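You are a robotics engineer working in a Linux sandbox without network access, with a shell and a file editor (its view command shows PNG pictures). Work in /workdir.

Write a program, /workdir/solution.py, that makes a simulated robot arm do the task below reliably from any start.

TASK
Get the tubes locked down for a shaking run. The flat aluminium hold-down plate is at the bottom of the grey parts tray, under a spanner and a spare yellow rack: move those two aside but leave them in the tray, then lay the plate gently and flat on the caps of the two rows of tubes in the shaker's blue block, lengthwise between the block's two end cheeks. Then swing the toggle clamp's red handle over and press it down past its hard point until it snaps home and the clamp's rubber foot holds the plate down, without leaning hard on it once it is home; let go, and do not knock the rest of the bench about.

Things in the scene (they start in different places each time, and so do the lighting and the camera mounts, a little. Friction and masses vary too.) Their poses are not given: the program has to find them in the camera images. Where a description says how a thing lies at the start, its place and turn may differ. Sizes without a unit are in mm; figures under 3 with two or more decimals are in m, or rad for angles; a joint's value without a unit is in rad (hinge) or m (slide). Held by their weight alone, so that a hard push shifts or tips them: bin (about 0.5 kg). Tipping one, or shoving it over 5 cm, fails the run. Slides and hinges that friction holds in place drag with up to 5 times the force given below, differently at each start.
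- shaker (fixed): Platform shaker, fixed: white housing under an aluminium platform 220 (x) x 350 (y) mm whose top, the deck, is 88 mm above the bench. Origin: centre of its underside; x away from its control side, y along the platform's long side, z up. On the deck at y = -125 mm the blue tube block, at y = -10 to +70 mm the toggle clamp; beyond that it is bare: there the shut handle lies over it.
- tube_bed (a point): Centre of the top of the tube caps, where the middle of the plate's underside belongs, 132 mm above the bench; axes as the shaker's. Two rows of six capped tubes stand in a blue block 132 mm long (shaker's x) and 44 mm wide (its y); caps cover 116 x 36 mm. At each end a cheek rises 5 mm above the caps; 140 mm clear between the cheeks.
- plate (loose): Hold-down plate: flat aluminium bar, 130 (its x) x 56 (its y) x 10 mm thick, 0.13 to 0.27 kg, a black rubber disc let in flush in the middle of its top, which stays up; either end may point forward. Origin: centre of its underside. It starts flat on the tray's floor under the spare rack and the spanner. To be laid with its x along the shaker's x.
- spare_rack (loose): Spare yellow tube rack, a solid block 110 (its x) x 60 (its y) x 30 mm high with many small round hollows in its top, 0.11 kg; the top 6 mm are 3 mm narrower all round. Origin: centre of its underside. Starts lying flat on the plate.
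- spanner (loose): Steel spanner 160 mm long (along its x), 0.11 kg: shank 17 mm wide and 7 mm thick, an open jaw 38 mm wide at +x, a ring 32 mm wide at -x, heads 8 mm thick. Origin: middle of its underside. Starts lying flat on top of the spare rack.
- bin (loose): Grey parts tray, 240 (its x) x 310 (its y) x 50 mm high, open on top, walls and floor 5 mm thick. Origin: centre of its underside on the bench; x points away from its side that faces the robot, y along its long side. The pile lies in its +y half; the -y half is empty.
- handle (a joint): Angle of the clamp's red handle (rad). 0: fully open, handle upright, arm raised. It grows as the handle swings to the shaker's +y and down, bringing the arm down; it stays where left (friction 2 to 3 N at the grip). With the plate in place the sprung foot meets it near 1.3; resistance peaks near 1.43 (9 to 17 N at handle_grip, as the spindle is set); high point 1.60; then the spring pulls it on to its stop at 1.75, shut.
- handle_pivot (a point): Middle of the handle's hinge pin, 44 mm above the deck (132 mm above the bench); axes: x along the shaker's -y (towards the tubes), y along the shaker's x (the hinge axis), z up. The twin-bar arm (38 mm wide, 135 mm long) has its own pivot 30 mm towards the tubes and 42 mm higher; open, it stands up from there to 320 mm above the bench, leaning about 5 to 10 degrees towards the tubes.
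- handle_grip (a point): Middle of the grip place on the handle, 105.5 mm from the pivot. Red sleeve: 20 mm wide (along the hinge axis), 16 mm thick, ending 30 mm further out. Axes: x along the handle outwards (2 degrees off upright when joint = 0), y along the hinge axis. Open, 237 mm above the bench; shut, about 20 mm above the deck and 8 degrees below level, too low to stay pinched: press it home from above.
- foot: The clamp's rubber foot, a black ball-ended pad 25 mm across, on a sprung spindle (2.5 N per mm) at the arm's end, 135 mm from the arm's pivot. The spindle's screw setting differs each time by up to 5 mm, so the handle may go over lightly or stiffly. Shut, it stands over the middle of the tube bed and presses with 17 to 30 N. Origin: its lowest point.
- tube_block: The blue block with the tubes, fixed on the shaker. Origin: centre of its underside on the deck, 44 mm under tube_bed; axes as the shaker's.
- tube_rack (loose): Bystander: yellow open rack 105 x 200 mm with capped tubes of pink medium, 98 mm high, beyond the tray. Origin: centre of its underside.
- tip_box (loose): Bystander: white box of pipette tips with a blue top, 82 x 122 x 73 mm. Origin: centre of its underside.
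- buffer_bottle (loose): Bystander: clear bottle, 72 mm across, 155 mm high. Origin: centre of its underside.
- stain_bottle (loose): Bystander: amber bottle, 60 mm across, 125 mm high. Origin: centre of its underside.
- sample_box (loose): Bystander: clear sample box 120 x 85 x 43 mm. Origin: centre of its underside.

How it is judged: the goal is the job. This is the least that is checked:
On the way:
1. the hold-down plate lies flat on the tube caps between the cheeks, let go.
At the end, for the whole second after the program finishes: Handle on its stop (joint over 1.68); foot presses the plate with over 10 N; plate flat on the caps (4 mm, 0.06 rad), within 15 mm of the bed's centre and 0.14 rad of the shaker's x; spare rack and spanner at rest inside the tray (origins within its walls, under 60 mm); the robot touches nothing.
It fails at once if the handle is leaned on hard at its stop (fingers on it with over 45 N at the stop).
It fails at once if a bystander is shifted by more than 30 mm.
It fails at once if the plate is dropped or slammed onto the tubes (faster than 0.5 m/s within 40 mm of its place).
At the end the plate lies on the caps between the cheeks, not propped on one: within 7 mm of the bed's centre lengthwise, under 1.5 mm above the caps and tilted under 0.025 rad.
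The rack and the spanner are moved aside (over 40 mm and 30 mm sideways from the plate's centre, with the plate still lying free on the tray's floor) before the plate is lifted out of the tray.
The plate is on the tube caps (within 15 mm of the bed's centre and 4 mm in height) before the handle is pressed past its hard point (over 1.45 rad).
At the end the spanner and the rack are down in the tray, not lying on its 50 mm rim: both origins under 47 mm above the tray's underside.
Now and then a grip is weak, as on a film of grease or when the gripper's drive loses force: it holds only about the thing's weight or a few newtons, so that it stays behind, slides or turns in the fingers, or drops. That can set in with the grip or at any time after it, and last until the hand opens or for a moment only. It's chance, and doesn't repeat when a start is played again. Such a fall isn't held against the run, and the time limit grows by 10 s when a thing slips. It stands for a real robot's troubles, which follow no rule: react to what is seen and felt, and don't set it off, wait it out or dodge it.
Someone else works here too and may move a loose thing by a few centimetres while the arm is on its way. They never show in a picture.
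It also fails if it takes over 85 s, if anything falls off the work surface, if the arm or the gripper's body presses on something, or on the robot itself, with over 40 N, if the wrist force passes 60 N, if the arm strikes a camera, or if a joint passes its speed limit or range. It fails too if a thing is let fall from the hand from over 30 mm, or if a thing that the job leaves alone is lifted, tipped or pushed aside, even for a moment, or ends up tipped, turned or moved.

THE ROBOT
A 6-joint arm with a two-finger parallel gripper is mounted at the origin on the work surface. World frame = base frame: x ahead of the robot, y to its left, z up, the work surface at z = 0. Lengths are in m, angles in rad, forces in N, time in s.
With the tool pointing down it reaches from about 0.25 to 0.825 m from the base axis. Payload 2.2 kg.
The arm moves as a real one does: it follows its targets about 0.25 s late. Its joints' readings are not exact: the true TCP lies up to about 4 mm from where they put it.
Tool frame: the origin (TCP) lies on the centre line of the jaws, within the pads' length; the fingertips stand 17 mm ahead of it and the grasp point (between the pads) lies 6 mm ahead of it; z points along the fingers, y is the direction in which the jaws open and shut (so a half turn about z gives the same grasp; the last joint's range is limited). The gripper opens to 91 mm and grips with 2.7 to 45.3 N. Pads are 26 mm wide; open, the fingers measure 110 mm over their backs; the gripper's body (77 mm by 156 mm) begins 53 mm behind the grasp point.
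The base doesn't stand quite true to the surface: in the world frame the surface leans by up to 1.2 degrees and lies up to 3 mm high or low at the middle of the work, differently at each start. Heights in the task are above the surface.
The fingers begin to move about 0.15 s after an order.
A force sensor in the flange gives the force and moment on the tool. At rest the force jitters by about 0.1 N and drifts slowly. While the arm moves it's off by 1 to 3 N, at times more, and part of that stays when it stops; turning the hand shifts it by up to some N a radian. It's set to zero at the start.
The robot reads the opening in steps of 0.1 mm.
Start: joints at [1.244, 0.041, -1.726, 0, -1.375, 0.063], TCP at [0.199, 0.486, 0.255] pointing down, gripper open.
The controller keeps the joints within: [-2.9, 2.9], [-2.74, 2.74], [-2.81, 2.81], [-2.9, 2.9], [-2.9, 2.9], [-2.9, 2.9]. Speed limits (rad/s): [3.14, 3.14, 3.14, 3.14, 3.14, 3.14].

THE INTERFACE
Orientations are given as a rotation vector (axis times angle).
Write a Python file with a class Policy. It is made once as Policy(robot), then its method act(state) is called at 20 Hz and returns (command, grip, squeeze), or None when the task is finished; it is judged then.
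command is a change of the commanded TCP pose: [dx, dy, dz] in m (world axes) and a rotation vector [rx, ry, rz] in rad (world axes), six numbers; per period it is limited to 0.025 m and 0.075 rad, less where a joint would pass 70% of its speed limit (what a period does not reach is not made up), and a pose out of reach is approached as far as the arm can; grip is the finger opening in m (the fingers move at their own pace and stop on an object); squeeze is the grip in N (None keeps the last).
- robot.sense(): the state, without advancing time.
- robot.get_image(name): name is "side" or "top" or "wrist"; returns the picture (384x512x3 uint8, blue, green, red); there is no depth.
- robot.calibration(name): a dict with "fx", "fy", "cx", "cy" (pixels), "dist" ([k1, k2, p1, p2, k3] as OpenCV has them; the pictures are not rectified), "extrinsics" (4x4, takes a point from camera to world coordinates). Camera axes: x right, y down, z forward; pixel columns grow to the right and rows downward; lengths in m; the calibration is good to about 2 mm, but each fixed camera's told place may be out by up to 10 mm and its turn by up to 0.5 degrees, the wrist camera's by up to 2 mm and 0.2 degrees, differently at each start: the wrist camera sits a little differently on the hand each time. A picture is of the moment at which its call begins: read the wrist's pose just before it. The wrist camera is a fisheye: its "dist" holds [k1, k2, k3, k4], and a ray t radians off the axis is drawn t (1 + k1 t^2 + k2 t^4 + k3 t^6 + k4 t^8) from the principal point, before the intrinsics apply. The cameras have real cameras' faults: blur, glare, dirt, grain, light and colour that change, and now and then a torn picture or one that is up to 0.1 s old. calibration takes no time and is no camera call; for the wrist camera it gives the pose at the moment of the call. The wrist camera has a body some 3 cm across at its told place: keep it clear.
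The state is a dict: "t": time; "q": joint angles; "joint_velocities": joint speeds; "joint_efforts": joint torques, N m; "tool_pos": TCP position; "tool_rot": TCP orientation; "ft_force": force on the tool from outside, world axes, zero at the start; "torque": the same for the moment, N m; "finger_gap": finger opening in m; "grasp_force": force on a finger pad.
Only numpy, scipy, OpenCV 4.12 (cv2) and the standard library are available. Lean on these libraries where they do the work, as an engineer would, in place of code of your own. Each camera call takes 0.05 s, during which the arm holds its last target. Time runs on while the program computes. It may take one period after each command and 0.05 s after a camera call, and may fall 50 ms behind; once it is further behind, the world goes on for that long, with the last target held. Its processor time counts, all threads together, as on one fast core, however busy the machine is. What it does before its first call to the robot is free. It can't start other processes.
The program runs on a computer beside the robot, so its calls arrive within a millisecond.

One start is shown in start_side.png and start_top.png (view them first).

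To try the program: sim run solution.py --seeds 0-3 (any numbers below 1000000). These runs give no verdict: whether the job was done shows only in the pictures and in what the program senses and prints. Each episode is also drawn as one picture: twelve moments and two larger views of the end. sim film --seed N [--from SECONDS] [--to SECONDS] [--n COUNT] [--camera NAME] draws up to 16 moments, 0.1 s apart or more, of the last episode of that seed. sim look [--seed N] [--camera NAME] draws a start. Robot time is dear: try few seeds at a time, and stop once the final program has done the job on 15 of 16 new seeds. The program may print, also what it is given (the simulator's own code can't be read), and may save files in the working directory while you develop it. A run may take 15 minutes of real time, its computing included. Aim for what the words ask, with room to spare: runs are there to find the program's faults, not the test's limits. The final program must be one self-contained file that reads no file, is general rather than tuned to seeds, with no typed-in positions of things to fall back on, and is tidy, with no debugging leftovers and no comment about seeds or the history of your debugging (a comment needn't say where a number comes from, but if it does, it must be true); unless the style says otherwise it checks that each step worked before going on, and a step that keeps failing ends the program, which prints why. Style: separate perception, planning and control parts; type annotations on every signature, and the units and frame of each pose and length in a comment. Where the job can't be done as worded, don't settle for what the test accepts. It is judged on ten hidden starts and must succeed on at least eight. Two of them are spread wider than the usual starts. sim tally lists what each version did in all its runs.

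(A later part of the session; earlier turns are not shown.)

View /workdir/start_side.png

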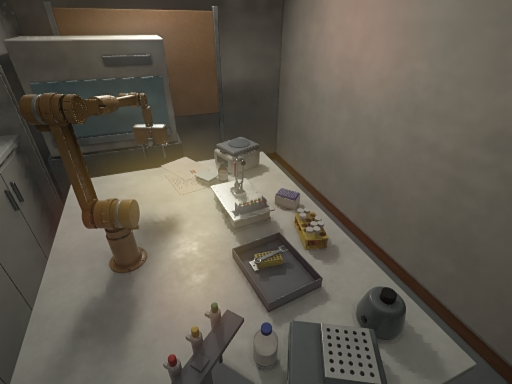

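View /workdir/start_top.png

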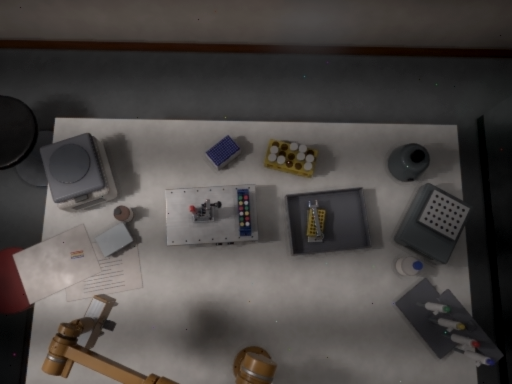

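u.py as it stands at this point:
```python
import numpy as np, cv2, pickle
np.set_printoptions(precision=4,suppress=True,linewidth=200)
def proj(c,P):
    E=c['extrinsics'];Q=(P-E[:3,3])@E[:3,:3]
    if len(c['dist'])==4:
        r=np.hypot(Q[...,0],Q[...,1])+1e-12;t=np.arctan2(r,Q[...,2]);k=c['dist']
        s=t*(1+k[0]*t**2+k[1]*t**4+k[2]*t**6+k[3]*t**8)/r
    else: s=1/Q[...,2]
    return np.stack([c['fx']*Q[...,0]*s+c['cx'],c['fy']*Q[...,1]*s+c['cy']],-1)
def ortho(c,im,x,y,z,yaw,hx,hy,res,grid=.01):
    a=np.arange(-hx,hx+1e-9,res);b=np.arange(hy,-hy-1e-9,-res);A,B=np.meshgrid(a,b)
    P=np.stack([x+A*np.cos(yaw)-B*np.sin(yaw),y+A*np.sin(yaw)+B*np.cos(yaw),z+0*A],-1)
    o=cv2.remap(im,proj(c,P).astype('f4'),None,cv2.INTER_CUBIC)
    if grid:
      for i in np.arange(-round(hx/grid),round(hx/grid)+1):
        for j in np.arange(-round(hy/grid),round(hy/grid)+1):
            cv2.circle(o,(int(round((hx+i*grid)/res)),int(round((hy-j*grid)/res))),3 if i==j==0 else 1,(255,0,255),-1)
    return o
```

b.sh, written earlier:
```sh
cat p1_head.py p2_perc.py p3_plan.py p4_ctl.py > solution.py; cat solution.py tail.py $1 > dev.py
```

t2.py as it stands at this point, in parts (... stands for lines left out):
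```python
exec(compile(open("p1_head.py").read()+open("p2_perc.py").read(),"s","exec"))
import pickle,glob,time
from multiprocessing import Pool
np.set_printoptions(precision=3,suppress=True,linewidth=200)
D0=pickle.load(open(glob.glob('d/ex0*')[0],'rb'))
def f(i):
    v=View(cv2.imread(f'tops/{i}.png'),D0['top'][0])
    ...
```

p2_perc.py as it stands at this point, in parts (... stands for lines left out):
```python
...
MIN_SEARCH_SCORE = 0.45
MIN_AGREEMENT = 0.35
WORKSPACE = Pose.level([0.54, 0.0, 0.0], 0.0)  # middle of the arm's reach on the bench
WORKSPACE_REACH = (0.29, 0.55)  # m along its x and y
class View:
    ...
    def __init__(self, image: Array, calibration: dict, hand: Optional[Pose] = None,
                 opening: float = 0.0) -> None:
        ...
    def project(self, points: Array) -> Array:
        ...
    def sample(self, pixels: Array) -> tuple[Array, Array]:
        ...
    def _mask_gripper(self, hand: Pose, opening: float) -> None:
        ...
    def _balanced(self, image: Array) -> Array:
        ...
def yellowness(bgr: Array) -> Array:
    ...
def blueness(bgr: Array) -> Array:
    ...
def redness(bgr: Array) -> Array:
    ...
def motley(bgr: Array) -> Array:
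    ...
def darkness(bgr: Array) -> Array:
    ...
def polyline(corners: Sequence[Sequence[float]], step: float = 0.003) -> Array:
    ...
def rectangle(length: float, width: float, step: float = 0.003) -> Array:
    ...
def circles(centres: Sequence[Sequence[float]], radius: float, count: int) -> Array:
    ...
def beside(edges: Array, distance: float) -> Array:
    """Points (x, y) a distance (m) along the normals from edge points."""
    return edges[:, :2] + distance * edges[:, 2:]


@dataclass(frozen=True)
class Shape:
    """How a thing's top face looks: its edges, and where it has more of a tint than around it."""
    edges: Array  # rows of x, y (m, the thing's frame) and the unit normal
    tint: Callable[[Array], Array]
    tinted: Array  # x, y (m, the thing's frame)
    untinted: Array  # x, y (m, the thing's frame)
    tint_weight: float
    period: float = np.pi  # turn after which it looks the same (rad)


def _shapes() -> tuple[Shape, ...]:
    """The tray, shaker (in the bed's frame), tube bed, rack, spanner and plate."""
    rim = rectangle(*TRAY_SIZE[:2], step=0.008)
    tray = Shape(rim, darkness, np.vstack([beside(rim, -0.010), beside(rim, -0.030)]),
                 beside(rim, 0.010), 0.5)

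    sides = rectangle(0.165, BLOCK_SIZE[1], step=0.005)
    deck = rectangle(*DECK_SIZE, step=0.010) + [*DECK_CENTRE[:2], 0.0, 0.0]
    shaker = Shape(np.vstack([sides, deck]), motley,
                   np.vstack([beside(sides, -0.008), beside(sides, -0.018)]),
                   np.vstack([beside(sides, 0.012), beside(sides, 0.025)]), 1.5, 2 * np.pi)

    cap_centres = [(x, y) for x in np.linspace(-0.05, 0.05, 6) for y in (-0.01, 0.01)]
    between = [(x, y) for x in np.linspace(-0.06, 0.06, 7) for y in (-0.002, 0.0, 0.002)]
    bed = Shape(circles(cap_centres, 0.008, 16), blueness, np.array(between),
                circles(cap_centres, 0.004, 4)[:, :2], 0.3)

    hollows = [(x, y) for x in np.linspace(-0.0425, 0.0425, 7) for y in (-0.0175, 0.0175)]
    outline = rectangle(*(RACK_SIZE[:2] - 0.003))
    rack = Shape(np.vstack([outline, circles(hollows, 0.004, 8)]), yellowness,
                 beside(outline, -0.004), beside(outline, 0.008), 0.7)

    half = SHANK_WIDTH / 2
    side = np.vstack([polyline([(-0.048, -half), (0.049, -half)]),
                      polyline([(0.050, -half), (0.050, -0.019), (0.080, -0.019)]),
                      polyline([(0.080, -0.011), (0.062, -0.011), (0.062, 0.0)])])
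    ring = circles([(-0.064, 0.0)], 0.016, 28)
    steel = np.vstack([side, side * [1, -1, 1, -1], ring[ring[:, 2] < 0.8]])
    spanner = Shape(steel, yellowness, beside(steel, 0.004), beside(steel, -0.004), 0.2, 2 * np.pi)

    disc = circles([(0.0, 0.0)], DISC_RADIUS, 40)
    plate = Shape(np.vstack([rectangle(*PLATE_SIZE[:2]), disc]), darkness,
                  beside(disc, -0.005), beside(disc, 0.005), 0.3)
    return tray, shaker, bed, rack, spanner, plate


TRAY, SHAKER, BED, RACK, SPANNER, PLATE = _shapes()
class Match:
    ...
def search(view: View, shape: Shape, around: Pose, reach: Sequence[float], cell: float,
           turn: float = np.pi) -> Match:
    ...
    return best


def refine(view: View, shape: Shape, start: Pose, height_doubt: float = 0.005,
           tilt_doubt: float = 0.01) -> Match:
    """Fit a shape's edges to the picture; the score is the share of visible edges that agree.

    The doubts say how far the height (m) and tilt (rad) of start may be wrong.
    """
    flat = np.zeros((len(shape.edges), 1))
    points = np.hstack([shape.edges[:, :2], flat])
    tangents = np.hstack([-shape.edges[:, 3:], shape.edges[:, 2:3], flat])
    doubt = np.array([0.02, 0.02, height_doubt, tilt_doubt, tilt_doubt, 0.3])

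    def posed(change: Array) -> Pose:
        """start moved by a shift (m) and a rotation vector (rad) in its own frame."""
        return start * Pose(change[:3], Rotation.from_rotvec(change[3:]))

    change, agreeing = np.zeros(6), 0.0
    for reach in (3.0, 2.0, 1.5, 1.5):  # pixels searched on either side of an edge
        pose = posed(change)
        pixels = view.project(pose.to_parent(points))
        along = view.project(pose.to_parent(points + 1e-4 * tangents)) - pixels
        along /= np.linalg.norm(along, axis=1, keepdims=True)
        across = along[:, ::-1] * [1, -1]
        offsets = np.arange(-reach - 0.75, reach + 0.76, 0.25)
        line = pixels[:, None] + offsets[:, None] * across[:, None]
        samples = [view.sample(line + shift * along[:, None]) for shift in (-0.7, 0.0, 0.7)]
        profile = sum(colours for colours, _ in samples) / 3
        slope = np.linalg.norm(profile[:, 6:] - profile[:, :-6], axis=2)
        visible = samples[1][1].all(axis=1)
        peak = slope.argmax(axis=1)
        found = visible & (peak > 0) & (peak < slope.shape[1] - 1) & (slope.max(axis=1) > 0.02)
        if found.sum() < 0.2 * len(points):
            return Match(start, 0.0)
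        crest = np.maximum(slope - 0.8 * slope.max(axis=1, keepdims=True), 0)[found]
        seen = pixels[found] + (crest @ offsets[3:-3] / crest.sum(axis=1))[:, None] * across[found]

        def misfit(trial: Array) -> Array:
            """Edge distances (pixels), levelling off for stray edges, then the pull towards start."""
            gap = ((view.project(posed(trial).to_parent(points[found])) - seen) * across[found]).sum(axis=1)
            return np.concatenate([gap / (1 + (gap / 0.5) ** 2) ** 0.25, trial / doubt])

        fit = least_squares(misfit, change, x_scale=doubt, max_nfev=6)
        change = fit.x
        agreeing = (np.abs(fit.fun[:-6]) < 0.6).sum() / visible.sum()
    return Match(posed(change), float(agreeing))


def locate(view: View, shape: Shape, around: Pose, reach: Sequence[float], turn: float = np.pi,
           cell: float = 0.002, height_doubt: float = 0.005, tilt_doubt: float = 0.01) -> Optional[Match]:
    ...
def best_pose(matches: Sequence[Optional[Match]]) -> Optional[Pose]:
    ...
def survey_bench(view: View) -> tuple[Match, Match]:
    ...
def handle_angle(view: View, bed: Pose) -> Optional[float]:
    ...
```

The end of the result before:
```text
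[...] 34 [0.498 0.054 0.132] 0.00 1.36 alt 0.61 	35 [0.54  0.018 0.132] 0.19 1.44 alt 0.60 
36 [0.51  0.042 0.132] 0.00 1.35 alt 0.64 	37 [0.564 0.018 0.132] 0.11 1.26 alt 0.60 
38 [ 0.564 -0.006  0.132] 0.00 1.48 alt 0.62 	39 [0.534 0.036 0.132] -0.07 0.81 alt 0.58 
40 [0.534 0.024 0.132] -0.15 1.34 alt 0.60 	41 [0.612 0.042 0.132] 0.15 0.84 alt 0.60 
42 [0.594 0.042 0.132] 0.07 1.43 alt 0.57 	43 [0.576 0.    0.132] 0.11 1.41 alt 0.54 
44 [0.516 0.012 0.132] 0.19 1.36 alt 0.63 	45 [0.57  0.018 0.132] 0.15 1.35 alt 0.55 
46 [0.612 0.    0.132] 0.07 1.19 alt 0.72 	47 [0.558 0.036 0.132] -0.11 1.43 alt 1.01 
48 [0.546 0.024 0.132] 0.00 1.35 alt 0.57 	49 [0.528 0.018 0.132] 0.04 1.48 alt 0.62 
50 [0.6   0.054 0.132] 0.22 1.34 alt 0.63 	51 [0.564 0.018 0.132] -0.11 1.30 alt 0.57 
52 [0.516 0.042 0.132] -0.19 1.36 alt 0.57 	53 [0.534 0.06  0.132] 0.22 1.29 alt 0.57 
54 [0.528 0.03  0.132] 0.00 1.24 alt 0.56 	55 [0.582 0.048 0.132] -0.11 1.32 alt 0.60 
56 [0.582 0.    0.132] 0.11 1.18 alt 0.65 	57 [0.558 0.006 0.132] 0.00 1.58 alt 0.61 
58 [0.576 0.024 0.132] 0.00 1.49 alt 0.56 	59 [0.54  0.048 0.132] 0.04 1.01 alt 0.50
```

```bash
cd /workdir; sed -i 's/bed.score < 1.0 or/bed.score < 0.9 or/' p4_ctl.py; sh b.sh; sim run dev.py --seeds 0
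cat > v.py <<'E'
import sys
exec(compile(open("p1_head.py").read()+open("p2_perc.py").read()+open("p3_plan.py").read(),"s","exec"))
import pickle,glob,time
np.set_printoptions(precision=4,suppress=True,linewidth=200)
def load(n):
    return pickle.load(open(f'd/r_{n}.pkl','rb'))
def view(R,i):
    im,c,h,o,t=R['views'][i]
    return View(im,c,None if h is None else Pose(h[0],Rotation.from_rotvec(h[1])),o)
def draw(R,i,z=2):
    v=view(R,i);im=cv2.resize(np.uint8(np.clip(v.image*230,0,255)),None,fx=z,fy=z,interpolation=cv2.INTER_CUBIC)
    def dots(P,col):
        for u in v.project(P): cv2.circle(im,tuple(np.int32(np.round((u+.5)*z-.5))),0 if z<3 else 1,col,-1)
    for f in R['fits']:
        if f[0]==i:
            e=globals()[f[1]].edges; dots(Pose(f[2],Rotation.from_rotvec(f[3])).to_parent(np.c_[e[:,:2],0*e[:,0]]),(255,0,255) if f[4]>.45 and f[5]>.35 else (0,255,0))
    for k,j in R.get('hj',[]):
        if k==i and j is not None:
            for a in (-.008,.008):
                for x in (-.01,.01): dots(Pose.level(*R['bed']).to_parent(handle_point(j,np.linspace(*SLEEVE_SPAN,30),np.full(30,a))+[x,0,0]),(0,255,0))
    im=im[60*z:270*z,106*z:406*z].copy();cv2.putText(im,f"v{i} {R['views'][i][4]:.1f}",(5,20),0,.6,(0,0,255),2);return im
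def sheet(ims,n=3,f='m.png'):
    ims=ims+[0*ims[0]]*(-len(ims)%n);cv2.imwrite(f,np.vstack([np.hstack(ims[i:i+n]) for i in range(0,len(ims),n)]))
if __name__=='__main__':
    R=load(sys.argv[1]);idx=[int(a) for a in sys.argv[2:]] or range(1,len(R['views']))
    sheet([draw(R,i,3 if len(idx)<=4 else 2) for i in idx],2 if len(idx)<=4 else 3)
E
python3 v.py 31952
```

View /workdir/m.png

```text
seed 0: ran (54.87 s, 0.62 s of it while the program computed)
  peaks (forces smoothed over 0.04 s; joint_speed as a share of its limit): {'wrist_N': 20.46, 'joint_speed': 0.45}
  printed:
    Plate laid and clamp shut at 53.5 s
    d/r_31952.pkl
    top SHAKER [0.534 0.024 0.099] -0.15 0.92
    top TRAY [ 0.468 -0.216  0.05 ] 0.07 0.94
    4.5 v1 BED [0.5175 0.0221 0.1323] yaw -0.198 tilt 0.003 sc 0.92 0.77
    6.1 v2 TRAY [ 0.4572 -0.21    0.0478] yaw 0.052 tilt 0.004 sc 0.86 0.60
    6.1 v2 RACK [ 0.4638 -0.145   0.045 ] yaw -0.318 tilt 0.003 sc 0.94 0.81
    6.1 v2 SPANNER [ 0.472  -0.147   0.0529] yaw -0.375 tilt 0.003 sc 0.80 0.98
    7.8 v3 RACK [ 0.4633 -0.1456  0.0456] yaw -0.318 tilt 0.006 sc 1.11 0.79
    10.7 lower touched=False z-h=0.8 z=0.0454
    12.0 lower touched=False z-h=0.8 z=0.0414
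    13.6 v4 RACK [ 0.4633 -0.1463  0.0641] yaw -0.304 tilt 0.020 sc 0.56 0.69
    17.4 lower touched=True z-h=10.7 z=0.0298
    20.3 v5 TRAY [ 0.4568 -0.2093  0.0473] yaw 0.055 tilt 0.005 sc 0.90 0.60
    20.3 v5 RACK [ 0.448  -0.2691  0.0565] yaw 0.042 tilt 0.003 sc 0.83 0.54
    20.3 v5 SPANNER [ 0.4521 -0.2729  0.0545] yaw -0.017 tilt 0.002 sc 0.64 0.82
    20.3 v5 PLATE [ 0.4556 -0.1386  0.0209] yaw -0.189 tilt 0.004 sc 1.11 0.84
    22.0 v6 PLATE [ 0.4549 -0.1385  0.0215] yaw -0.187 tilt 0.000 sc 0.97 0.81
    25.6 lower touched=False z-h=0.8 z=0.0291
    27.2 v7 PLATE [ 0.4546 -0.1384  0.0308] yaw -0.187 tilt 0.147 sc 0.79 0.98
    30.3 v8 PLATE [0.5176 0.0218 0.1553] yaw -0.193 tilt 0.033 sc 0.67 0.97
    32.3 lower touched=True z-h=19.6 z=0.1575
    34.3 v9 PLATE [0.52   0.0223 0.1441] yaw -0.197 tilt 0.002 sc 0.89 0.70
    38.3 v10 handle 1.3877787807814457e-17
    44.5 v11 handle 1.08
    50.3 lower touched=False z-h=1.8 z=0.1497
    51.7 lower touched=True z-h=14.8 z=0.1381
    53.4 v12 handle 1.7800000000000002
seed 0 drawn, picture: /workdir/pics/film_4_0.png
1 run
```

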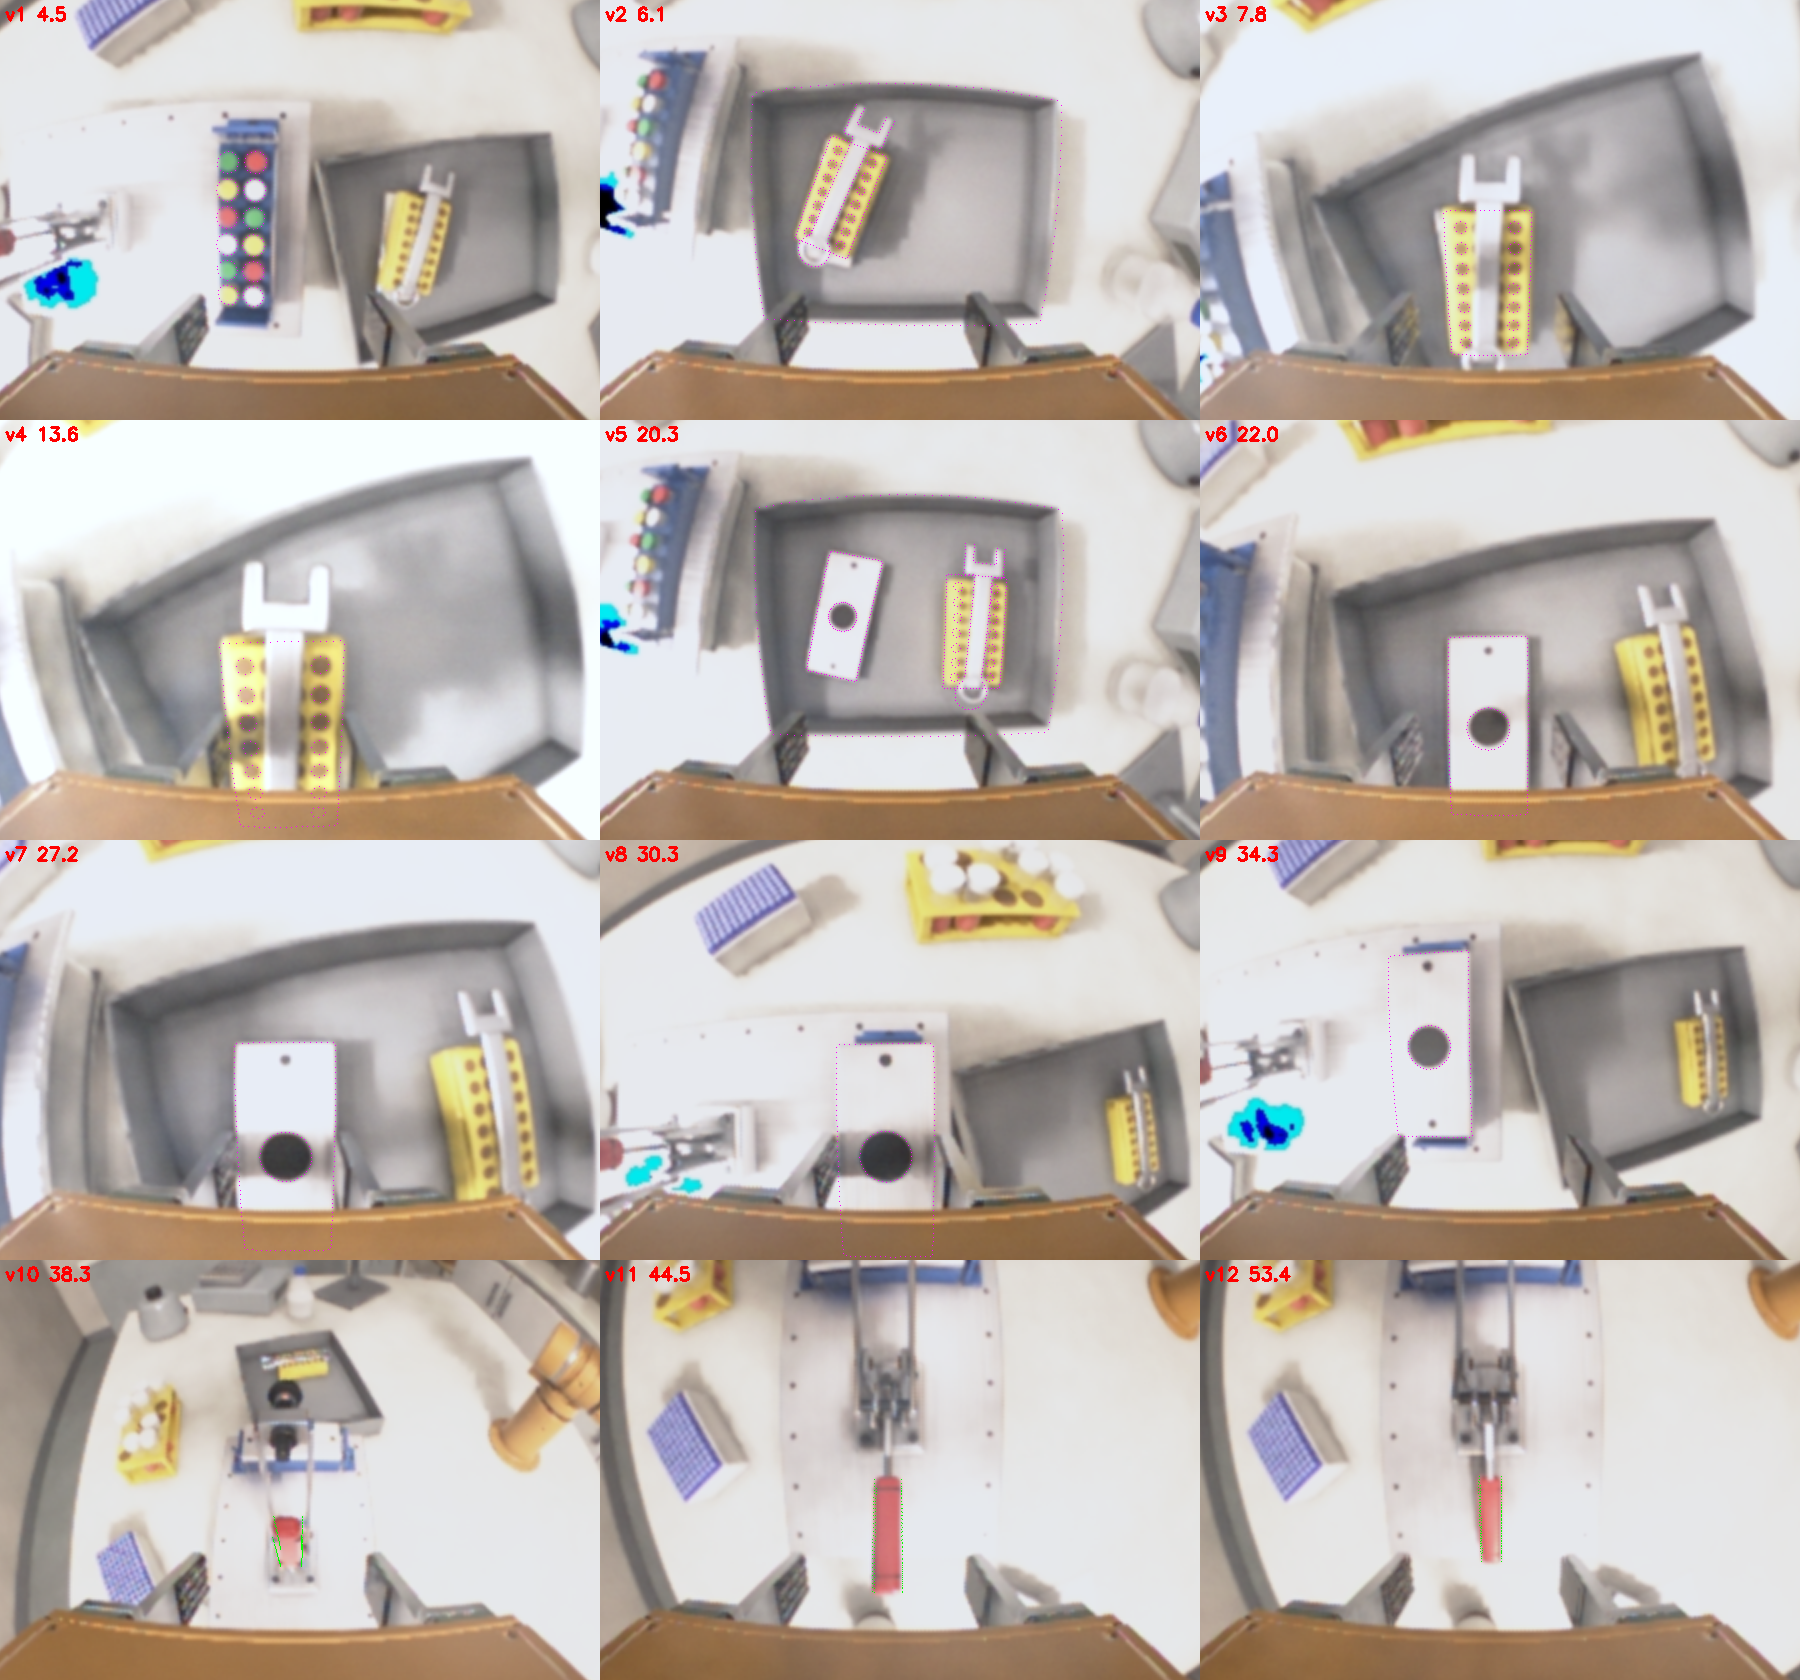

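```bash
cd /workdir; cat > lg.py <<'E'
import sys,pickle,numpy as np
np.set_printoptions(precision=1,suppress=True,linewidth=200,floatmode='fixed')
L=np.array(pickle.load(open(f'd/r_{sys.argv[1]}.pkl','rb'))['log']);k=int(sys.argv[2]);a=list(map(float,sys.argv[3:]))
for t0,t1 in zip(a[::2],a[1::2]):
    for l in L[(L[:,0]>=t0)&(L[:,0]<=t1)][::k]: print('%.2f'%l[0],l[1:4]*1000,(l[1:4]-l[4:7])*1000,l[7:10],'%.1f %.1f'%(l[10]*1000,l[11]))
    print()
E
python3 lg.py 31952 3 7.8 13.7 16.5 18.2 31.5 33 39.5 52.3
cat > t3.py <<'E'
from v import *
import u
R=load(31952)
o=[u.ortho(R['views'][i][1],R['views'][i][0],*p,yaw,.08,.04,.0002) for i,p,yaw in ((5,(.4556,-.1386,.015),-.189),(6,(.4549,-.1385,.015),-.187),(8,(.5176,.0218,.1553),-.193),(9,(.52,.0223,.1425),-.197))]
sheet(o,2)
E
python3 t3.py
```

View /workdir/m.png

View /workdir/pics/film_4_0.png

```text
7.81 [ 462.0 -144.8   96.7] [-1.8  0.2 -0.1] [ 5.9 -6.8 -0.7] 80.0 0.0
8.11 [ 463.5 -144.6   97.6] [-0.1  0.6  4.8] [ 5.8 -7.0 -0.2] 80.0 0.0
8.26 [ 464.3 -144.7   96.6] [ 0.8  0.6 12.4] [ 5.6 -7.5  0.2] 80.0 0.0
8.41 [ 466.1 -145.2   93.3] [ 2.8  0.4 16.3] [ 4.6 -7.4  0.4] 80.0 0.0
8.56 [ 467.9 -145.6   87.5] [ 4.6  0.0 13.0] [ 5.3 -7.3  0.4] 80.0 0.0
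8.71 [ 465.4 -145.0   80.1] [2.2 0.6 5.5] [ 5.2 -7.9  0.5] 80.0 0.0
8.86 [ 464.3 -144.7   76.9] [1.1 0.9 2.3] [ 5.2 -7.1 -0.4] 80.0 0.0
9.01 [ 464.0 -144.7   76.0] [0.7 0.9 3.7] [ 5.0 -7.5  0.2] 80.0 0.0
9.16 [ 464.0 -144.6   75.3] [0.7 1.0 9.7] [ 5.2 -7.3  0.3] 80.0 0.0
9.31 [ 463.9 -144.6   71.5] [ 0.6  1.0 12.6] [ 5.2 -8.0  0.1] 80.0 0.0
9.46 [ 463.7 -144.6   65.4] [ 0.4  1.0 13.3] [ 5.0 -7.8  0.3] 80.0 0.0
9.61 [ 463.5 -144.9   58.9] [ 0.2  0.7 13.5] [ 5.9 -8.0  0.9] 80.0 0.0
9.76 [ 463.4 -145.2   52.2] [0.1 0.4 7.7] [ 5.6 -7.8 -0.0] 80.0 0.0
9.91 [ 463.2 -145.4   47.5] [-0.1  0.2  2.9] [ 5.0 -7.4  0.4] 80.0 0.0
10.06 [ 463.4 -145.4   46.1] [0.1 0.2 1.5] [ 5.2 -7.2  0.4] 80.0 0.0
10.21 [ 463.5 -145.5   45.7] [0.2 0.1 1.1] [ 5.1 -7.3  0.3] 80.0 0.0
10.36 [ 463.4 -145.5   45.6] [0.2 0.1 1.0] [ 5.2 -7.8  0.6] 80.0 0.0
10.51 [ 463.4 -145.5   45.5] [0.2 0.1 0.9] [ 5.2 -7.3  0.5] 80.0 0.0
10.66 [ 463.4 -145.4   45.4] [0.1 0.2 0.9] [ 5.5 -7.6  0.5] 80.0 0.0
10.81 [ 463.4 -145.4   45.4] [0.1 0.2 3.1] [ 5.2 -7.5  0.7] 80.0 0.0
10.96 [ 463.5 -145.5   44.6] [0.2 0.1 4.0] [ 5.6 -7.2 -0.2] 80.0 0.0
11.11 [ 463.4 -145.4   42.9] [0.1 0.2 2.3] [ 4.8 -7.8 -0.7] 80.0 0.0
11.26 [ 463.3 -145.4   41.8] [0.1 0.2 1.2] [ 4.5 -7.9 -0.5] 80.0 0.0
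11.41 [ 463.4 -145.4   41.5] [0.1 0.2 1.0] [ 4.6 -7.7 -0.7] 80.0 0.0
11.56 [ 463.4 -145.4   41.5] [0.1 0.2 0.9] [ 4.5 -7.5 -0.5] 80.0 0.0
11.71 [ 463.4 -145.5   41.4] [0.1 0.1 0.9] [ 4.6 -7.4 -0.4] 80.0 0.0
11.86 [ 463.4 -145.4   41.4] [0.1 0.2 0.9] [ 4.7 -7.1 -0.4] 80.0 0.0
12.01 [ 463.4 -145.4   41.4] [0.1 0.2 0.8] [ 4.8 -7.6 -0.8] 80.0 0.0
12.16 [ 463.4 -145.4   41.4] [0.1 0.2 0.8] [ 4.6 -7.1 -0.6] 80.0 0.0
12.31 [ 463.4 -145.4   41.4] [0.1 0.2 0.8] [ 4.5 -7.4 -0.5] 67.9 0.0
12.46 [ 463.4 -145.5   41.4] [0.1 0.1 0.9] [ 4.5 -7.5 -0.9] 59.7 40.0
12.61 [ 463.4 -145.4   41.4] [ 0.1  0.2 -1.4] [ 4.7 -7.7 -0.7] 59.7 40.0
12.76 [ 463.4 -145.4   41.4] [ 0.1  0.2 -8.2] [ 4.7 -7.6 -0.6] 59.7 40.0
12.91 [ 462.6 -145.1   42.0] [ -0.7   0.5 -14.3] [ 4.9 -7.7 -3.3] 59.7 40.0
13.06 [ 460.7 -144.5   47.6] [ -2.5   1.1 -10.9] [ 5.8 -7.2 -2.3] 59.7 40.0
13.21 [ 459.7 -144.3   52.8] [-3.6  1.3 -5.8] [ 5.2 -7.6 -2.6] 59.7 40.0
13.36 [ 461.5 -144.7   56.7] [-1.8  0.9 -1.9] [ 4.8 -7.5 -2.4] 59.7 40.0
13.51 [ 462.6 -145.0   58.4] [-0.6  0.6 -0.2] [ 4.2 -6.6 -2.5] 59.7 40.0

16.51 [ 445.4 -279.4   40.6] [0.3 0.3 4.2] [ 5.2 -4.1 -2.3] 59.7 40.0
16.66 [ 445.3 -279.3   39.0] [0.2 0.3 4.9] [ 4.8 -4.2 -2.2] 59.7 40.0
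16.81 [ 445.3 -279.3   36.9] [0.1 0.3 5.0] [ 5.0 -4.3 -2.7] 59.7 40.0
16.96 [ 445.3 -279.3   34.7] [0.1 0.3 5.1] [ 5.0 -5.6 -2.6] 59.7 40.0
17.11 [ 445.3 -279.3   32.5] [0.1 0.3 5.1] [ 5.2 -4.6 -1.0] 59.7 40.0
17.26 [ 445.3 -279.3   30.3] [0.1 0.3 5.1] [ 4.9 -5.2 -2.3] 59.7 40.0
17.41 [ 445.6 -279.5   29.8] [ 0.4  0.1 -0.0] [ 1.7 -3.7 17.0] 59.7 40.1
17.56 [ 445.6 -279.6   29.8] [ 0.5  0.1 -0.0] [ 0.9 -3.9 19.8] 59.7 40.1
17.71 [ 445.4 -279.4   29.2] [ 0.3  0.3 -0.7] [ 3.8 -5.1 -1.1] 71.8 0.0
17.86 [ 445.4 -279.4   29.2] [ 0.3  0.2 -2.9] [ 4.6 -4.3 -0.9] 79.6 0.0
18.01 [ 445.3 -279.3   29.2] [  0.2   0.3 -14.6] [ 5.0 -4.8 -0.5] 80.0 0.0
18.16 [ 443.6 -278.4   33.3] [ -1.6   1.3 -25.5] [ 5.0 -4.9 -1.7] 80.0 0.0

31.52 [516.7  23.1 160.0] [0.4 0.4 1.1] [ 5.6 -6.5 -0.1] 54.5 40.0
31.67 [516.6  23.0 159.9] [0.3 0.3 1.0] [ 5.5 -6.5 -0.1] 54.5 40.0
31.82 [516.6  23.0 159.8] [0.2 0.3 3.1] [ 5.8 -6.5  0.2] 54.5 40.0
31.97 [516.6  23.1 159.0] [0.2 0.4 4.6] [ 5.5 -6.6 -0.1] 54.5 40.0
32.12 [516.9  23.0 157.6] [0.5 0.3 5.4] [ 4.5 -6.1  4.7] 54.5 40.0
32.27 [518.3  22.9 157.5] [ 1.9  0.2 -0.0] [ 2.9 -6.8 11.7] 54.5 40.0
32.42 [518.6  22.9 157.5] [ 2.2  0.2 -0.0] [ 2.7 -6.1 12.4] 54.5 40.0
32.57 [518.2  22.9 157.0] [ 1.9  0.2 -0.5] [ 5.1 -6.6  2.3] 66.5 0.0
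32.72 [516.9  22.5 156.6] [ 0.5 -0.1 -3.0] [ 5.1 -6.7  2.3] 75.4 0.0
32.87 [516.0  22.3 156.4] [ -0.4  -0.4 -14.3] [ 4.9 -6.8  1.8] 75.9 0.0

39.52 [553.4 202.3 254.8] [ 1.4  8.9 12.3] [ -2.4 -11.9   3.4] 50.0 0.0
39.67 [552.2 197.1 247.3] [0.2 3.7 4.7] [ -2.1 -12.4   4.3] 50.0 0.0
39.82 [552.1 194.8 244.5] [0.1 1.4 2.0] [ -1.6 -12.5   4.3] 50.0 0.0
39.97 [552.1 194.2 243.7] [0.1 0.8 1.2] [ -1.4 -11.9   3.8] 50.0 0.0
40.12 [552.1 194.0 243.4] [0.1 0.6 0.9] [ -1.4 -12.1   3.6] 50.0 0.0
40.27 [552.1 193.8 243.4] [0.1 0.5 0.8] [ -1.5 -12.1   3.8] 38.0 0.0
40.42 [552.6 193.7 243.3] [0.6 0.3 0.8] [  8.1 -15.3   2.1] 21.5 5.3
40.57 [553.4 193.5 243.3] [ 1.4 -0.2  0.8] [-0.1 -9.6  4.1] 20.1 12.0
40.72 [553.4 193.5 243.3] [ 0.5 -4.7  1.1] [-0.2 -9.8  4.3] 20.1 12.0
40.87 [553.3 193.6 243.3] [ -1.5 -14.2   2.6] [  5.4 -14.1   0.9] 20.1 12.0
41.02 [553.7 195.0 243.3] [ -3.3 -23.3   5.2] [  3.1 -22.1   7.7] 20.1 12.0
41.17 [555.0 201.7 242.4] [ -4.0 -26.6   8.2] [  4.5 -20.9  14.0] 20.1 11.9
41.32 [556.9 211.4 240.1] [ -4.0 -26.5  11.0] [  5.3 -19.2  16.1] 20.1 11.9
41.47 [559.2 222.7 236.5] [ -3.5 -24.2  13.5] [  1.8 -19.7   9.7] 20.0 12.0
41.62 [561.5 233.9 231.9] [ -2.9 -21.3  16.1] [ -1.7 -19.3   7.8] 20.0 12.0
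41.77 [563.4 243.9 226.4] [ -2.5 -18.8  18.6] [ -2.6 -16.0  10.2] 20.0 12.0
41.92 [565.2 253.2 219.6] [ -2.0 -16.0  20.8] [ -1.8 -16.5  11.0] 20.0 12.0
42.07 [566.9 261.7 211.8] [ -1.5 -13.1  22.5] [ -0.1 -12.2  10.5] 20.0 12.0
42.22 [568.3 269.1 202.8] [-0.9 -9.7 22.6] [  1.0 -10.9  10.6] 20.0 12.0
42.37 [569.4 275.2 193.4] [-0.0 -5.3 17.6] [  0.3 -10.4   8.4] 20.0 12.0
42.52 [570.2 279.0 185.9] [ 0.7 -1.5 10.3] [  0.3 -10.1   7.8] 20.0 12.0
42.67 [570.5 280.7 182.1] [1.0 0.1 6.5] [  1.4 -10.1   6.6] 20.0 12.0
42.82 [570.6 281.3 180.7] [1.1 0.7 5.2] [ 1.3 -9.3  6.4] 20.0 12.0
42.97 [570.6 281.4 180.3] [1.1 0.9 4.7] [ 0.7 -9.8  6.9] 20.0 12.0
43.12 [569.4 280.2 178.2] [-0.1 -0.4  2.7] [ -1.5 -13.7  -0.1] 26.9 0.0
43.27 [569.2 280.2 177.5] [-0.3 -0.4  1.0] [ -1.2 -13.1   0.2] 38.9 0.0
43.42 [569.3 280.4 177.4] [ -0.2  -0.2 -11.1] [ -1.3 -12.9  -0.3] 40.0 0.0
43.57 [568.8 280.2 177.5] [ -0.7  -0.3 -15.8] [ -0.7 -12.8  -0.5] 40.0 0.0
43.72 [567.5 279.6 183.4] [ -1.7   0.4 -24.5] [ -2.4 -13.6  -1.0] 40.0 0.0
43.87 [568.6 280.0 194.9] [ -0.3   2.7 -33.5] [ -1.9 -14.2  -0.7] 52.0 0.0
44.02 [569.1 278.9 212.5] [  0.4   2.0 -19.8] [ -1.9 -13.6  -0.1] 68.4 0.0
44.17 [569.5 278.1 226.7] [ 0.8  1.1 -5.6] [ -1.2 -12.5   0.0] 85.1 0.0
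44.32 [569.1 277.5 231.2] [ 0.4  0.5 -1.1] [ -1.8 -13.0  -0.7] 90.8 0.0
44.47 [568.9 277.3 232.2] [ 0.1  0.3 -0.1] [ -1.9 -13.2  -1.0] 91.0 0.0
44.77 [568.9 277.2 233.0] [0.1 0.3 0.6] [ -2.0 -13.1  -0.7] 91.0 0.0
44.92 [568.9 277.3 233.0] [0.1 0.3 0.7] [ -1.9 -13.0  -0.7] 79.0 0.0
45.07 [568.8 277.4 233.1] [0.0 0.5 0.7] [ -1.5 -13.3  -1.0] 62.5 0.0
45.22 [568.8 277.5 233.1] [0.0 0.5 0.8] [ -1.6 -13.4  -1.0] 45.9 0.0
45.37 [568.8 277.5 233.1] [0.0 0.5 0.8] [ -1.5 -13.5  -1.2] 29.3 0.0
45.52 [568.8 277.5 233.1] [0.0 0.5 0.8] [ -1.7 -13.6  -1.1] 12.6 0.0
45.67 [568.8 277.5 233.1] [0.0 0.5 0.8] [ -1.8 -13.4  -1.0] 1.0 0.0
45.82 [568.8 277.5 233.1] [0.0 0.5 1.2] [ -1.7 -13.4  -1.0] 0.5 0.0
45.97 [568.8 277.5 233.1] [0.0 0.5 7.6] [ -1.6 -13.6  -1.0] 0.5 0.0
46.12 [568.8 277.5 233.1] [ 0.0  0.5 11.4] [ -1.7 -13.7  -0.9] 0.5 0.0
46.27 [570.9 278.6 232.7] [ 2.1  1.7 11.0] [ -1.3 -13.4  -0.2] 0.5 0.0
46.42 [569.9 278.1 228.4] [1.2 1.1 6.7] [ -1.8 -12.6  -1.4] 0.5 0.0
46.57 [569.2 277.7 224.8] [0.4 0.7 3.1] [ -1.2 -13.3   0.2] 0.5 0.0
46.72 [569.0 277.6 223.3] [0.2 0.6 1.7] [ -1.6 -13.6   0.0] 0.5 0.0
46.87 [568.9 277.5 222.8] [0.1 0.5 5.6] [ -0.9 -13.1  -0.0] 0.5 0.0
47.02 [568.9 277.5 221.0] [0.2 0.6 8.3] [ -1.7 -13.2  -0.1] 0.5 0.0
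47.17 [568.8 277.5 217.2] [0.1 0.5 9.1] [ -1.5 -12.9   0.7] 0.5 0.0
47.32 [569.1 277.7 213.8] [ 0.3  0.7 10.1] [ -2.3 -12.5   3.9] 0.5 1.3
47.47 [569.4 277.8 209.6] [ 0.6  0.9 10.4] [ -1.7 -12.7   3.2] 0.5 1.4
47.62 [569.2 277.7 204.6] [ 0.5  0.8 10.0] [ -1.3 -12.6   3.7] 0.5 1.5
47.77 [569.1 277.6 199.9] [0.3 0.7 9.7] [ -1.4 -11.9   3.7] 0.5 1.6
47.92 [569.0 277.6 195.3] [0.2 0.7 9.6] [  0.3 -11.1   4.2] 0.5 1.7
48.07 [568.9 277.6 190.8] [0.2 0.7 9.6] [ -0.6 -11.5   4.1] 0.5 1.8
48.22 [568.9 277.6 186.3] [0.2 0.7 9.6] [ -0.8 -11.4   4.6] 0.5 1.9
48.37 [569.0 277.7 181.8] [0.2 0.7 9.6] [ -1.0 -10.6   5.0] 0.5 2.1
48.52 [569.1 277.8 177.6] [0.3 0.9 9.9] [-2.1 -9.1  7.8] 0.5 3.0
48.67 [569.3 278.1 174.0] [ 0.5  1.1 10.9] [-3.5 -7.4  9.5] 0.5 4.0
48.82 [569.6 278.3 170.1] [ 0.8  1.3 11.4] [-4.3 -6.4 10.3] 0.5 4.5
48.97 [569.8 278.5 165.9] [ 1.0  1.5 11.7] [-3.7 -6.1 10.4] 0.5 4.7
49.12 [570.0 278.6 161.4] [ 1.2  1.6 11.7] [-3.6 -6.0 10.6] 0.5 4.5
49.27 [570.0 278.5 156.6] [1.3 1.5 8.6] [-2.7 -5.6  8.2] 0.5 4.0
49.42 [570.0 278.4 152.2] [1.2 1.4 4.3] [-0.2 -7.5  7.0] 0.5 3.3
49.57 [569.9 278.3 150.4] [1.2 1.4 2.4] [-0.1 -7.7  5.8] 0.5 3.0
49.72 [570.0 278.4 149.9] [1.2 1.4 2.0] [ 0.1 -7.5  5.6] 0.5 3.0
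49.87 [569.9 278.4 149.8] [1.2 1.4 1.8] [ 0.1 -7.4  5.8] 0.5 3.0
50.02 [569.9 278.4 149.7] [1.2 1.4 1.8] [-0.0 -7.8  5.9] 0.5 3.1
50.17 [569.9 278.4 149.7] [1.2 1.4 1.8] [ 0.1 -7.5  5.7] 0.5 3.1
50.32 [569.9 278.4 149.7] [1.2 1.4 2.8] [ 0.4 -7.6  5.8] 0.5 3.1
50.47 [569.9 278.4 149.5] [1.2 1.4 4.2] [-0.2 -7.9  6.0] 0.5 3.2
50.62 [569.9 278.3 148.5] [1.2 1.3 4.7] [-0.3 -7.5  5.9] 0.5 3.2
50.77 [569.9 278.3 146.9] [1.1 1.3 4.7] [ 0.6 -8.7  5.4] 0.5 2.9
50.92 [569.8 278.1 145.1] [1.1 1.2 4.5] [ 0.7 -9.2  4.6] 0.5 2.5
51.07 [569.4 277.6 143.1] [0.7 0.7 4.1] [  1.0 -10.1   4.1] 0.5 2.2
51.22 [569.0 277.2 141.1] [0.3 0.2 3.6] [  2.0 -11.0   3.6] 0.5 1.9
51.37 [568.9 277.0 139.4] [ 0.2 -0.0  3.6] [  2.5 -11.9   3.0] 0.5 1.8
51.52 [569.0 276.8 138.3] [ 0.2 -0.2  4.0] [  0.7 -11.3   7.5] 0.5 4.0
51.67 [569.1 276.8 138.2] [ 0.3 -0.1  0.0] [ -2.0 -12.8  11.6] 0.5 5.8
51.82 [569.1 276.9 138.1] [ 0.3 -0.1 -5.7] [ -3.1 -13.8  13.9] 0.5 6.9
51.97 [569.1 276.8 138.1] [  0.3  -0.1 -17.5] [ -2.8 -13.5  13.8] 0.5 6.9
52.12 [566.1 275.2 139.0] [ -2.7  -1.7 -20.3] [ -2.5 -13.5  -1.4] 0.5 0.0
52.27 [565.1 274.7 146.6] [ -3.7  -2.3 -28.7] [ -1.6 -13.6  -1.4] 0.5 0.0
```

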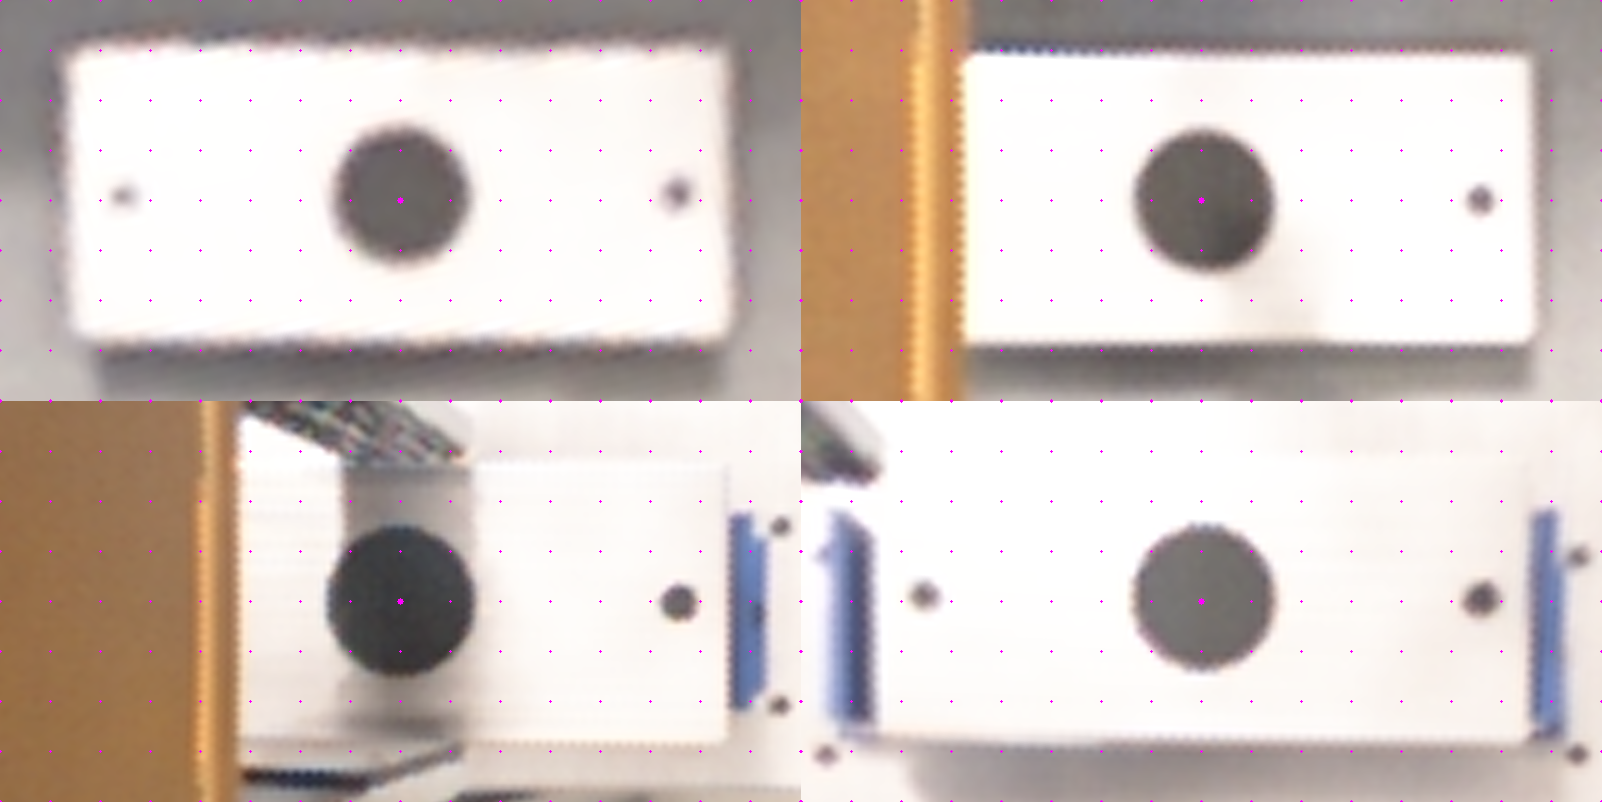

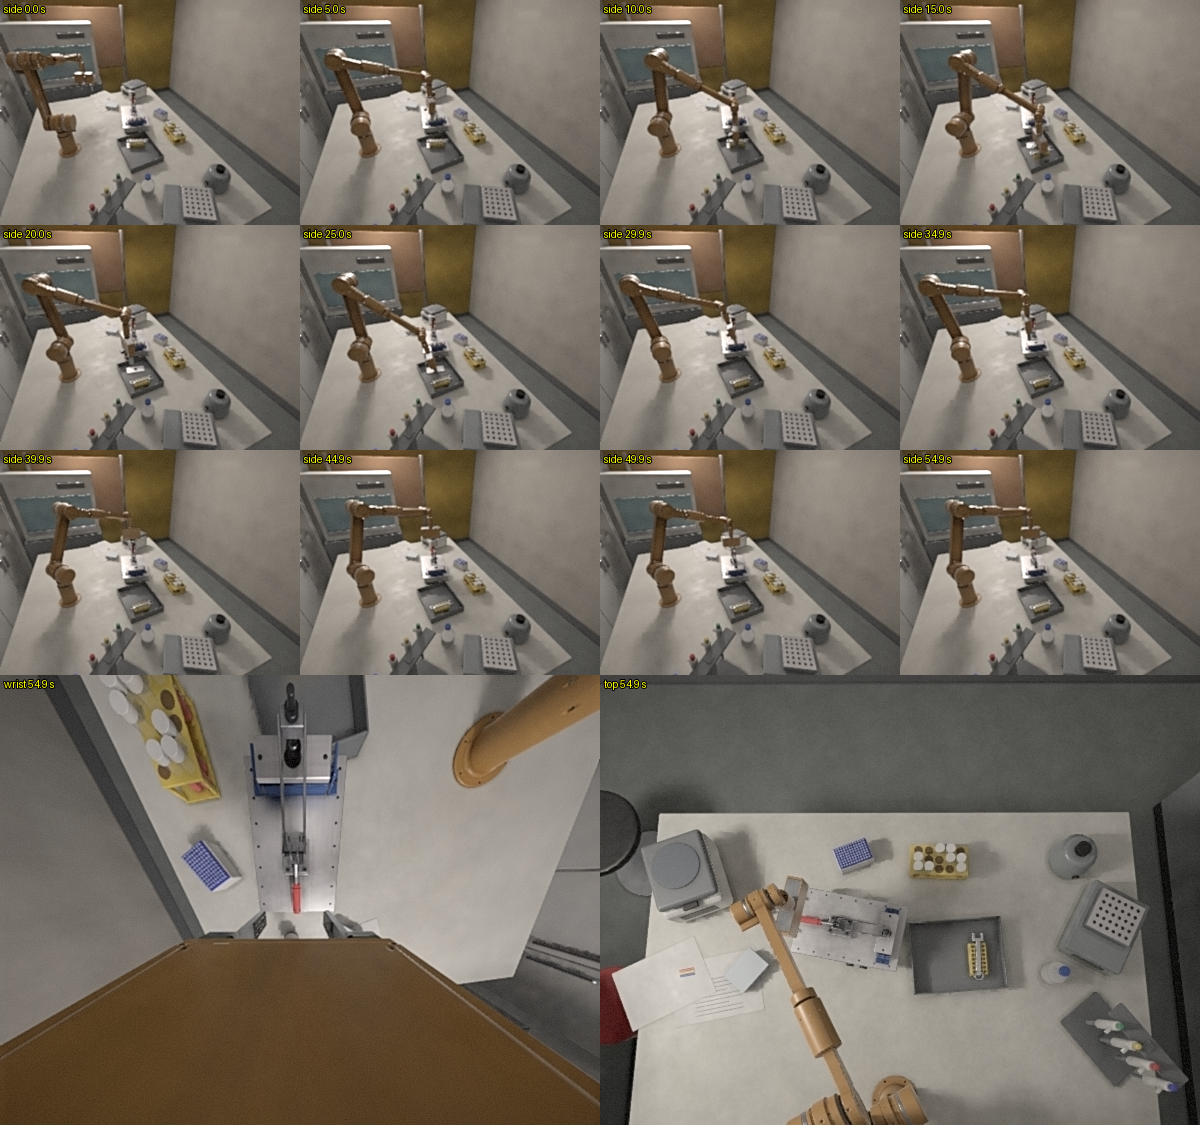

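```bash
cd /workdir; python3 - <<'E'
s=open('p2_perc.py').read()
def rep(a,b):
    global s
    assert s.count(a)==1,(a,s.count(a))
    s=s.replace(a,b)
rep('''    period: float = np.pi  # turn after which it looks the same (rad)
''','''    period: float = np.pi  # turn after which it looks the same (rad)
    outline: int = 0  # this many of the first edges have a side wall under them
    wall: float = 0.0  # height of that wall (m)
''')
rep("beside(outline, 0.008), 0.7)","beside(outline, 0.008), 0.7, np.pi, len(outline), RACK_SIZE[2])")
rep('''    plate = Shape(np.vstack([rectangle(*PLATE_SIZE[:2]), disc]), darkness,
                  beside(disc, -0.005), beside(disc, 0.005), 0.3)''','''    outline = rectangle(*PLATE_SIZE[:2], step=0.004)
    plate = Shape(np.vstack([outline, disc, circles([(-0.055, 0.0), (0.055, 0.0)], 0.0035, 12)]), darkness,
                  beside(disc, -0.005), beside(disc, 0.005), 0.3, np.pi, len(outline), PLATE_SIZE[2])''')
rep('''    The doubts say how far the height (m) and tilt (rad) of start may be wrong.
''','''    The doubts say how far the height (m) and tilt (rad) of start may be wrong. Overexposure moves
    every edge towards its darker side, so that distance (pixels) is fitted as a seventh unknown.
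''')
rep("tilt_doubt, tilt_doubt, 0.3])\n","""tilt_doubt, tilt_doubt, 0.3, 0.5])

    # A side wall that faces the camera makes a double edge, which is left out.
    sight = start.to_local(view.camera.p) - points
    wall_width = shape.wall * (sight[:, :2] * shape.edges[:, 2:]).sum(axis=1) / sight[:, 2]  # m
    single = (wall_width < 0.002) | (np.arange(len(points)) >= shape.outline)
""")
rep("from_rotvec(change[3:])","from_rotvec(change[3:6])")
rep("np.zeros(6), 0.0","np.zeros(7), 0.0")
rep('''        slope = np.linalg.norm(profile[:, 6:] - profile[:, :-6], axis=2)
        visible = samples[1][1].all(axis=1)
''','''        rise = profile[:, 6:] - profile[:, :-6]
        slope = np.linalg.norm(rise, axis=2)
        visible = single & samples[1][1].all(axis=1)
''')
rep('''
        def misfit(''','''        brighter = np.sign(rise[found, peak[found]].sum(axis=1))

        def misfit(''')
rep('''            return np.concatenate([gap /''','''            gap -= trial[6] * brighter
            return np.concatenate([gap /''')
rep("fit.fun[:-6]","fit.fun[:-7]")
open('p2_perc.py','w').write(s)
E
cat > t4.py <<'E'
from v import *
for n in sys.argv[1:]:
  R=load(n)
  for f in R['fits']:
    v=view(R,f[0]);p=Pose(f[2],Rotation.from_rotvec(f[3]));a=Pose(f[6][0],Rotation.from_rotvec(f[6][1]));st=Pose.level([*p.p[:2],a.p[2]],p.yaw)
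    sh=globals()[f[1]];m0=search(v,sh,st,(.01,.01),.002,.1)
    m=refine(v,sh,m0.pose,.02,.01)
    print(f[0],f[1],p.p,a.p[2].round(4),'->',m.pose.p,round(m.pose.yaw,3),round(m0.score,2),round(m.score,2))
E
python3 t4.py 31952
```

```text
1 BED [0.5175 0.0221 0.1323] 0.132 -> [0.5178 0.0215 0.134 ] -0.199 0.87 0.9
2 TRAY [ 0.4572 -0.21    0.0478] 0.05 -> [ 0.4588 -0.2069  0.0399] 0.067 0.88 0.87
2 RACK [ 0.4638 -0.145   0.045 ] 0.0403 -> [ 0.4637 -0.1451  0.0446] -0.311 1.02 0.85
2 SPANNER [ 0.472  -0.147   0.0529] 0.052 -> [ 0.4721 -0.1469  0.0523] -0.375 0.83 0.97
3 RACK [ 0.4633 -0.1456  0.0456] 0.045 -> [ 0.4636 -0.1456  0.0462] -0.317 1.09 0.81
4 RACK [ 0.4633 -0.1463  0.0641] 0.0631 -> [ 0.4635 -0.1463  0.0648] -0.306 0.55 0.96
5 TRAY [ 0.4568 -0.2093  0.0473] 0.0503 -> [ 0.4588 -0.2068  0.0395] 0.069 0.92 0.9
5 RACK [ 0.448  -0.2691  0.0565] 0.0403 -> [ 0.4454 -0.28    0.0299] 0.05 0.93 0.85
5 SPANNER [ 0.4521 -0.2729  0.0545] 0.0635 -> [ 0.4546 -0.2779  0.0373] -0.009 0.65 0.94
5 PLATE [ 0.4556 -0.1386  0.0209] 0.0153 -> [ 0.4557 -0.1372  0.0137] -0.188 1.1 1.0
6 PLATE [ 0.4549 -0.1385  0.0215] 0.0209 -> [ 0.4555 -0.1384  0.0143] -0.186 0.92 1.0
7 PLATE [ 0.4546 -0.1384  0.0308] 0.0389 -> [ 0.455  -0.1385  0.0329] -0.183 0.78 1.0
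8 PLATE [0.5176 0.0218 0.1553] 0.1632 -> [0.5178 0.0217 0.1561] -0.194 0.68 0.98
9 PLATE [0.52   0.0223 0.1441] 0.1423 -> [0.5205 0.0229 0.1426] -0.202 0.9 0.84
```

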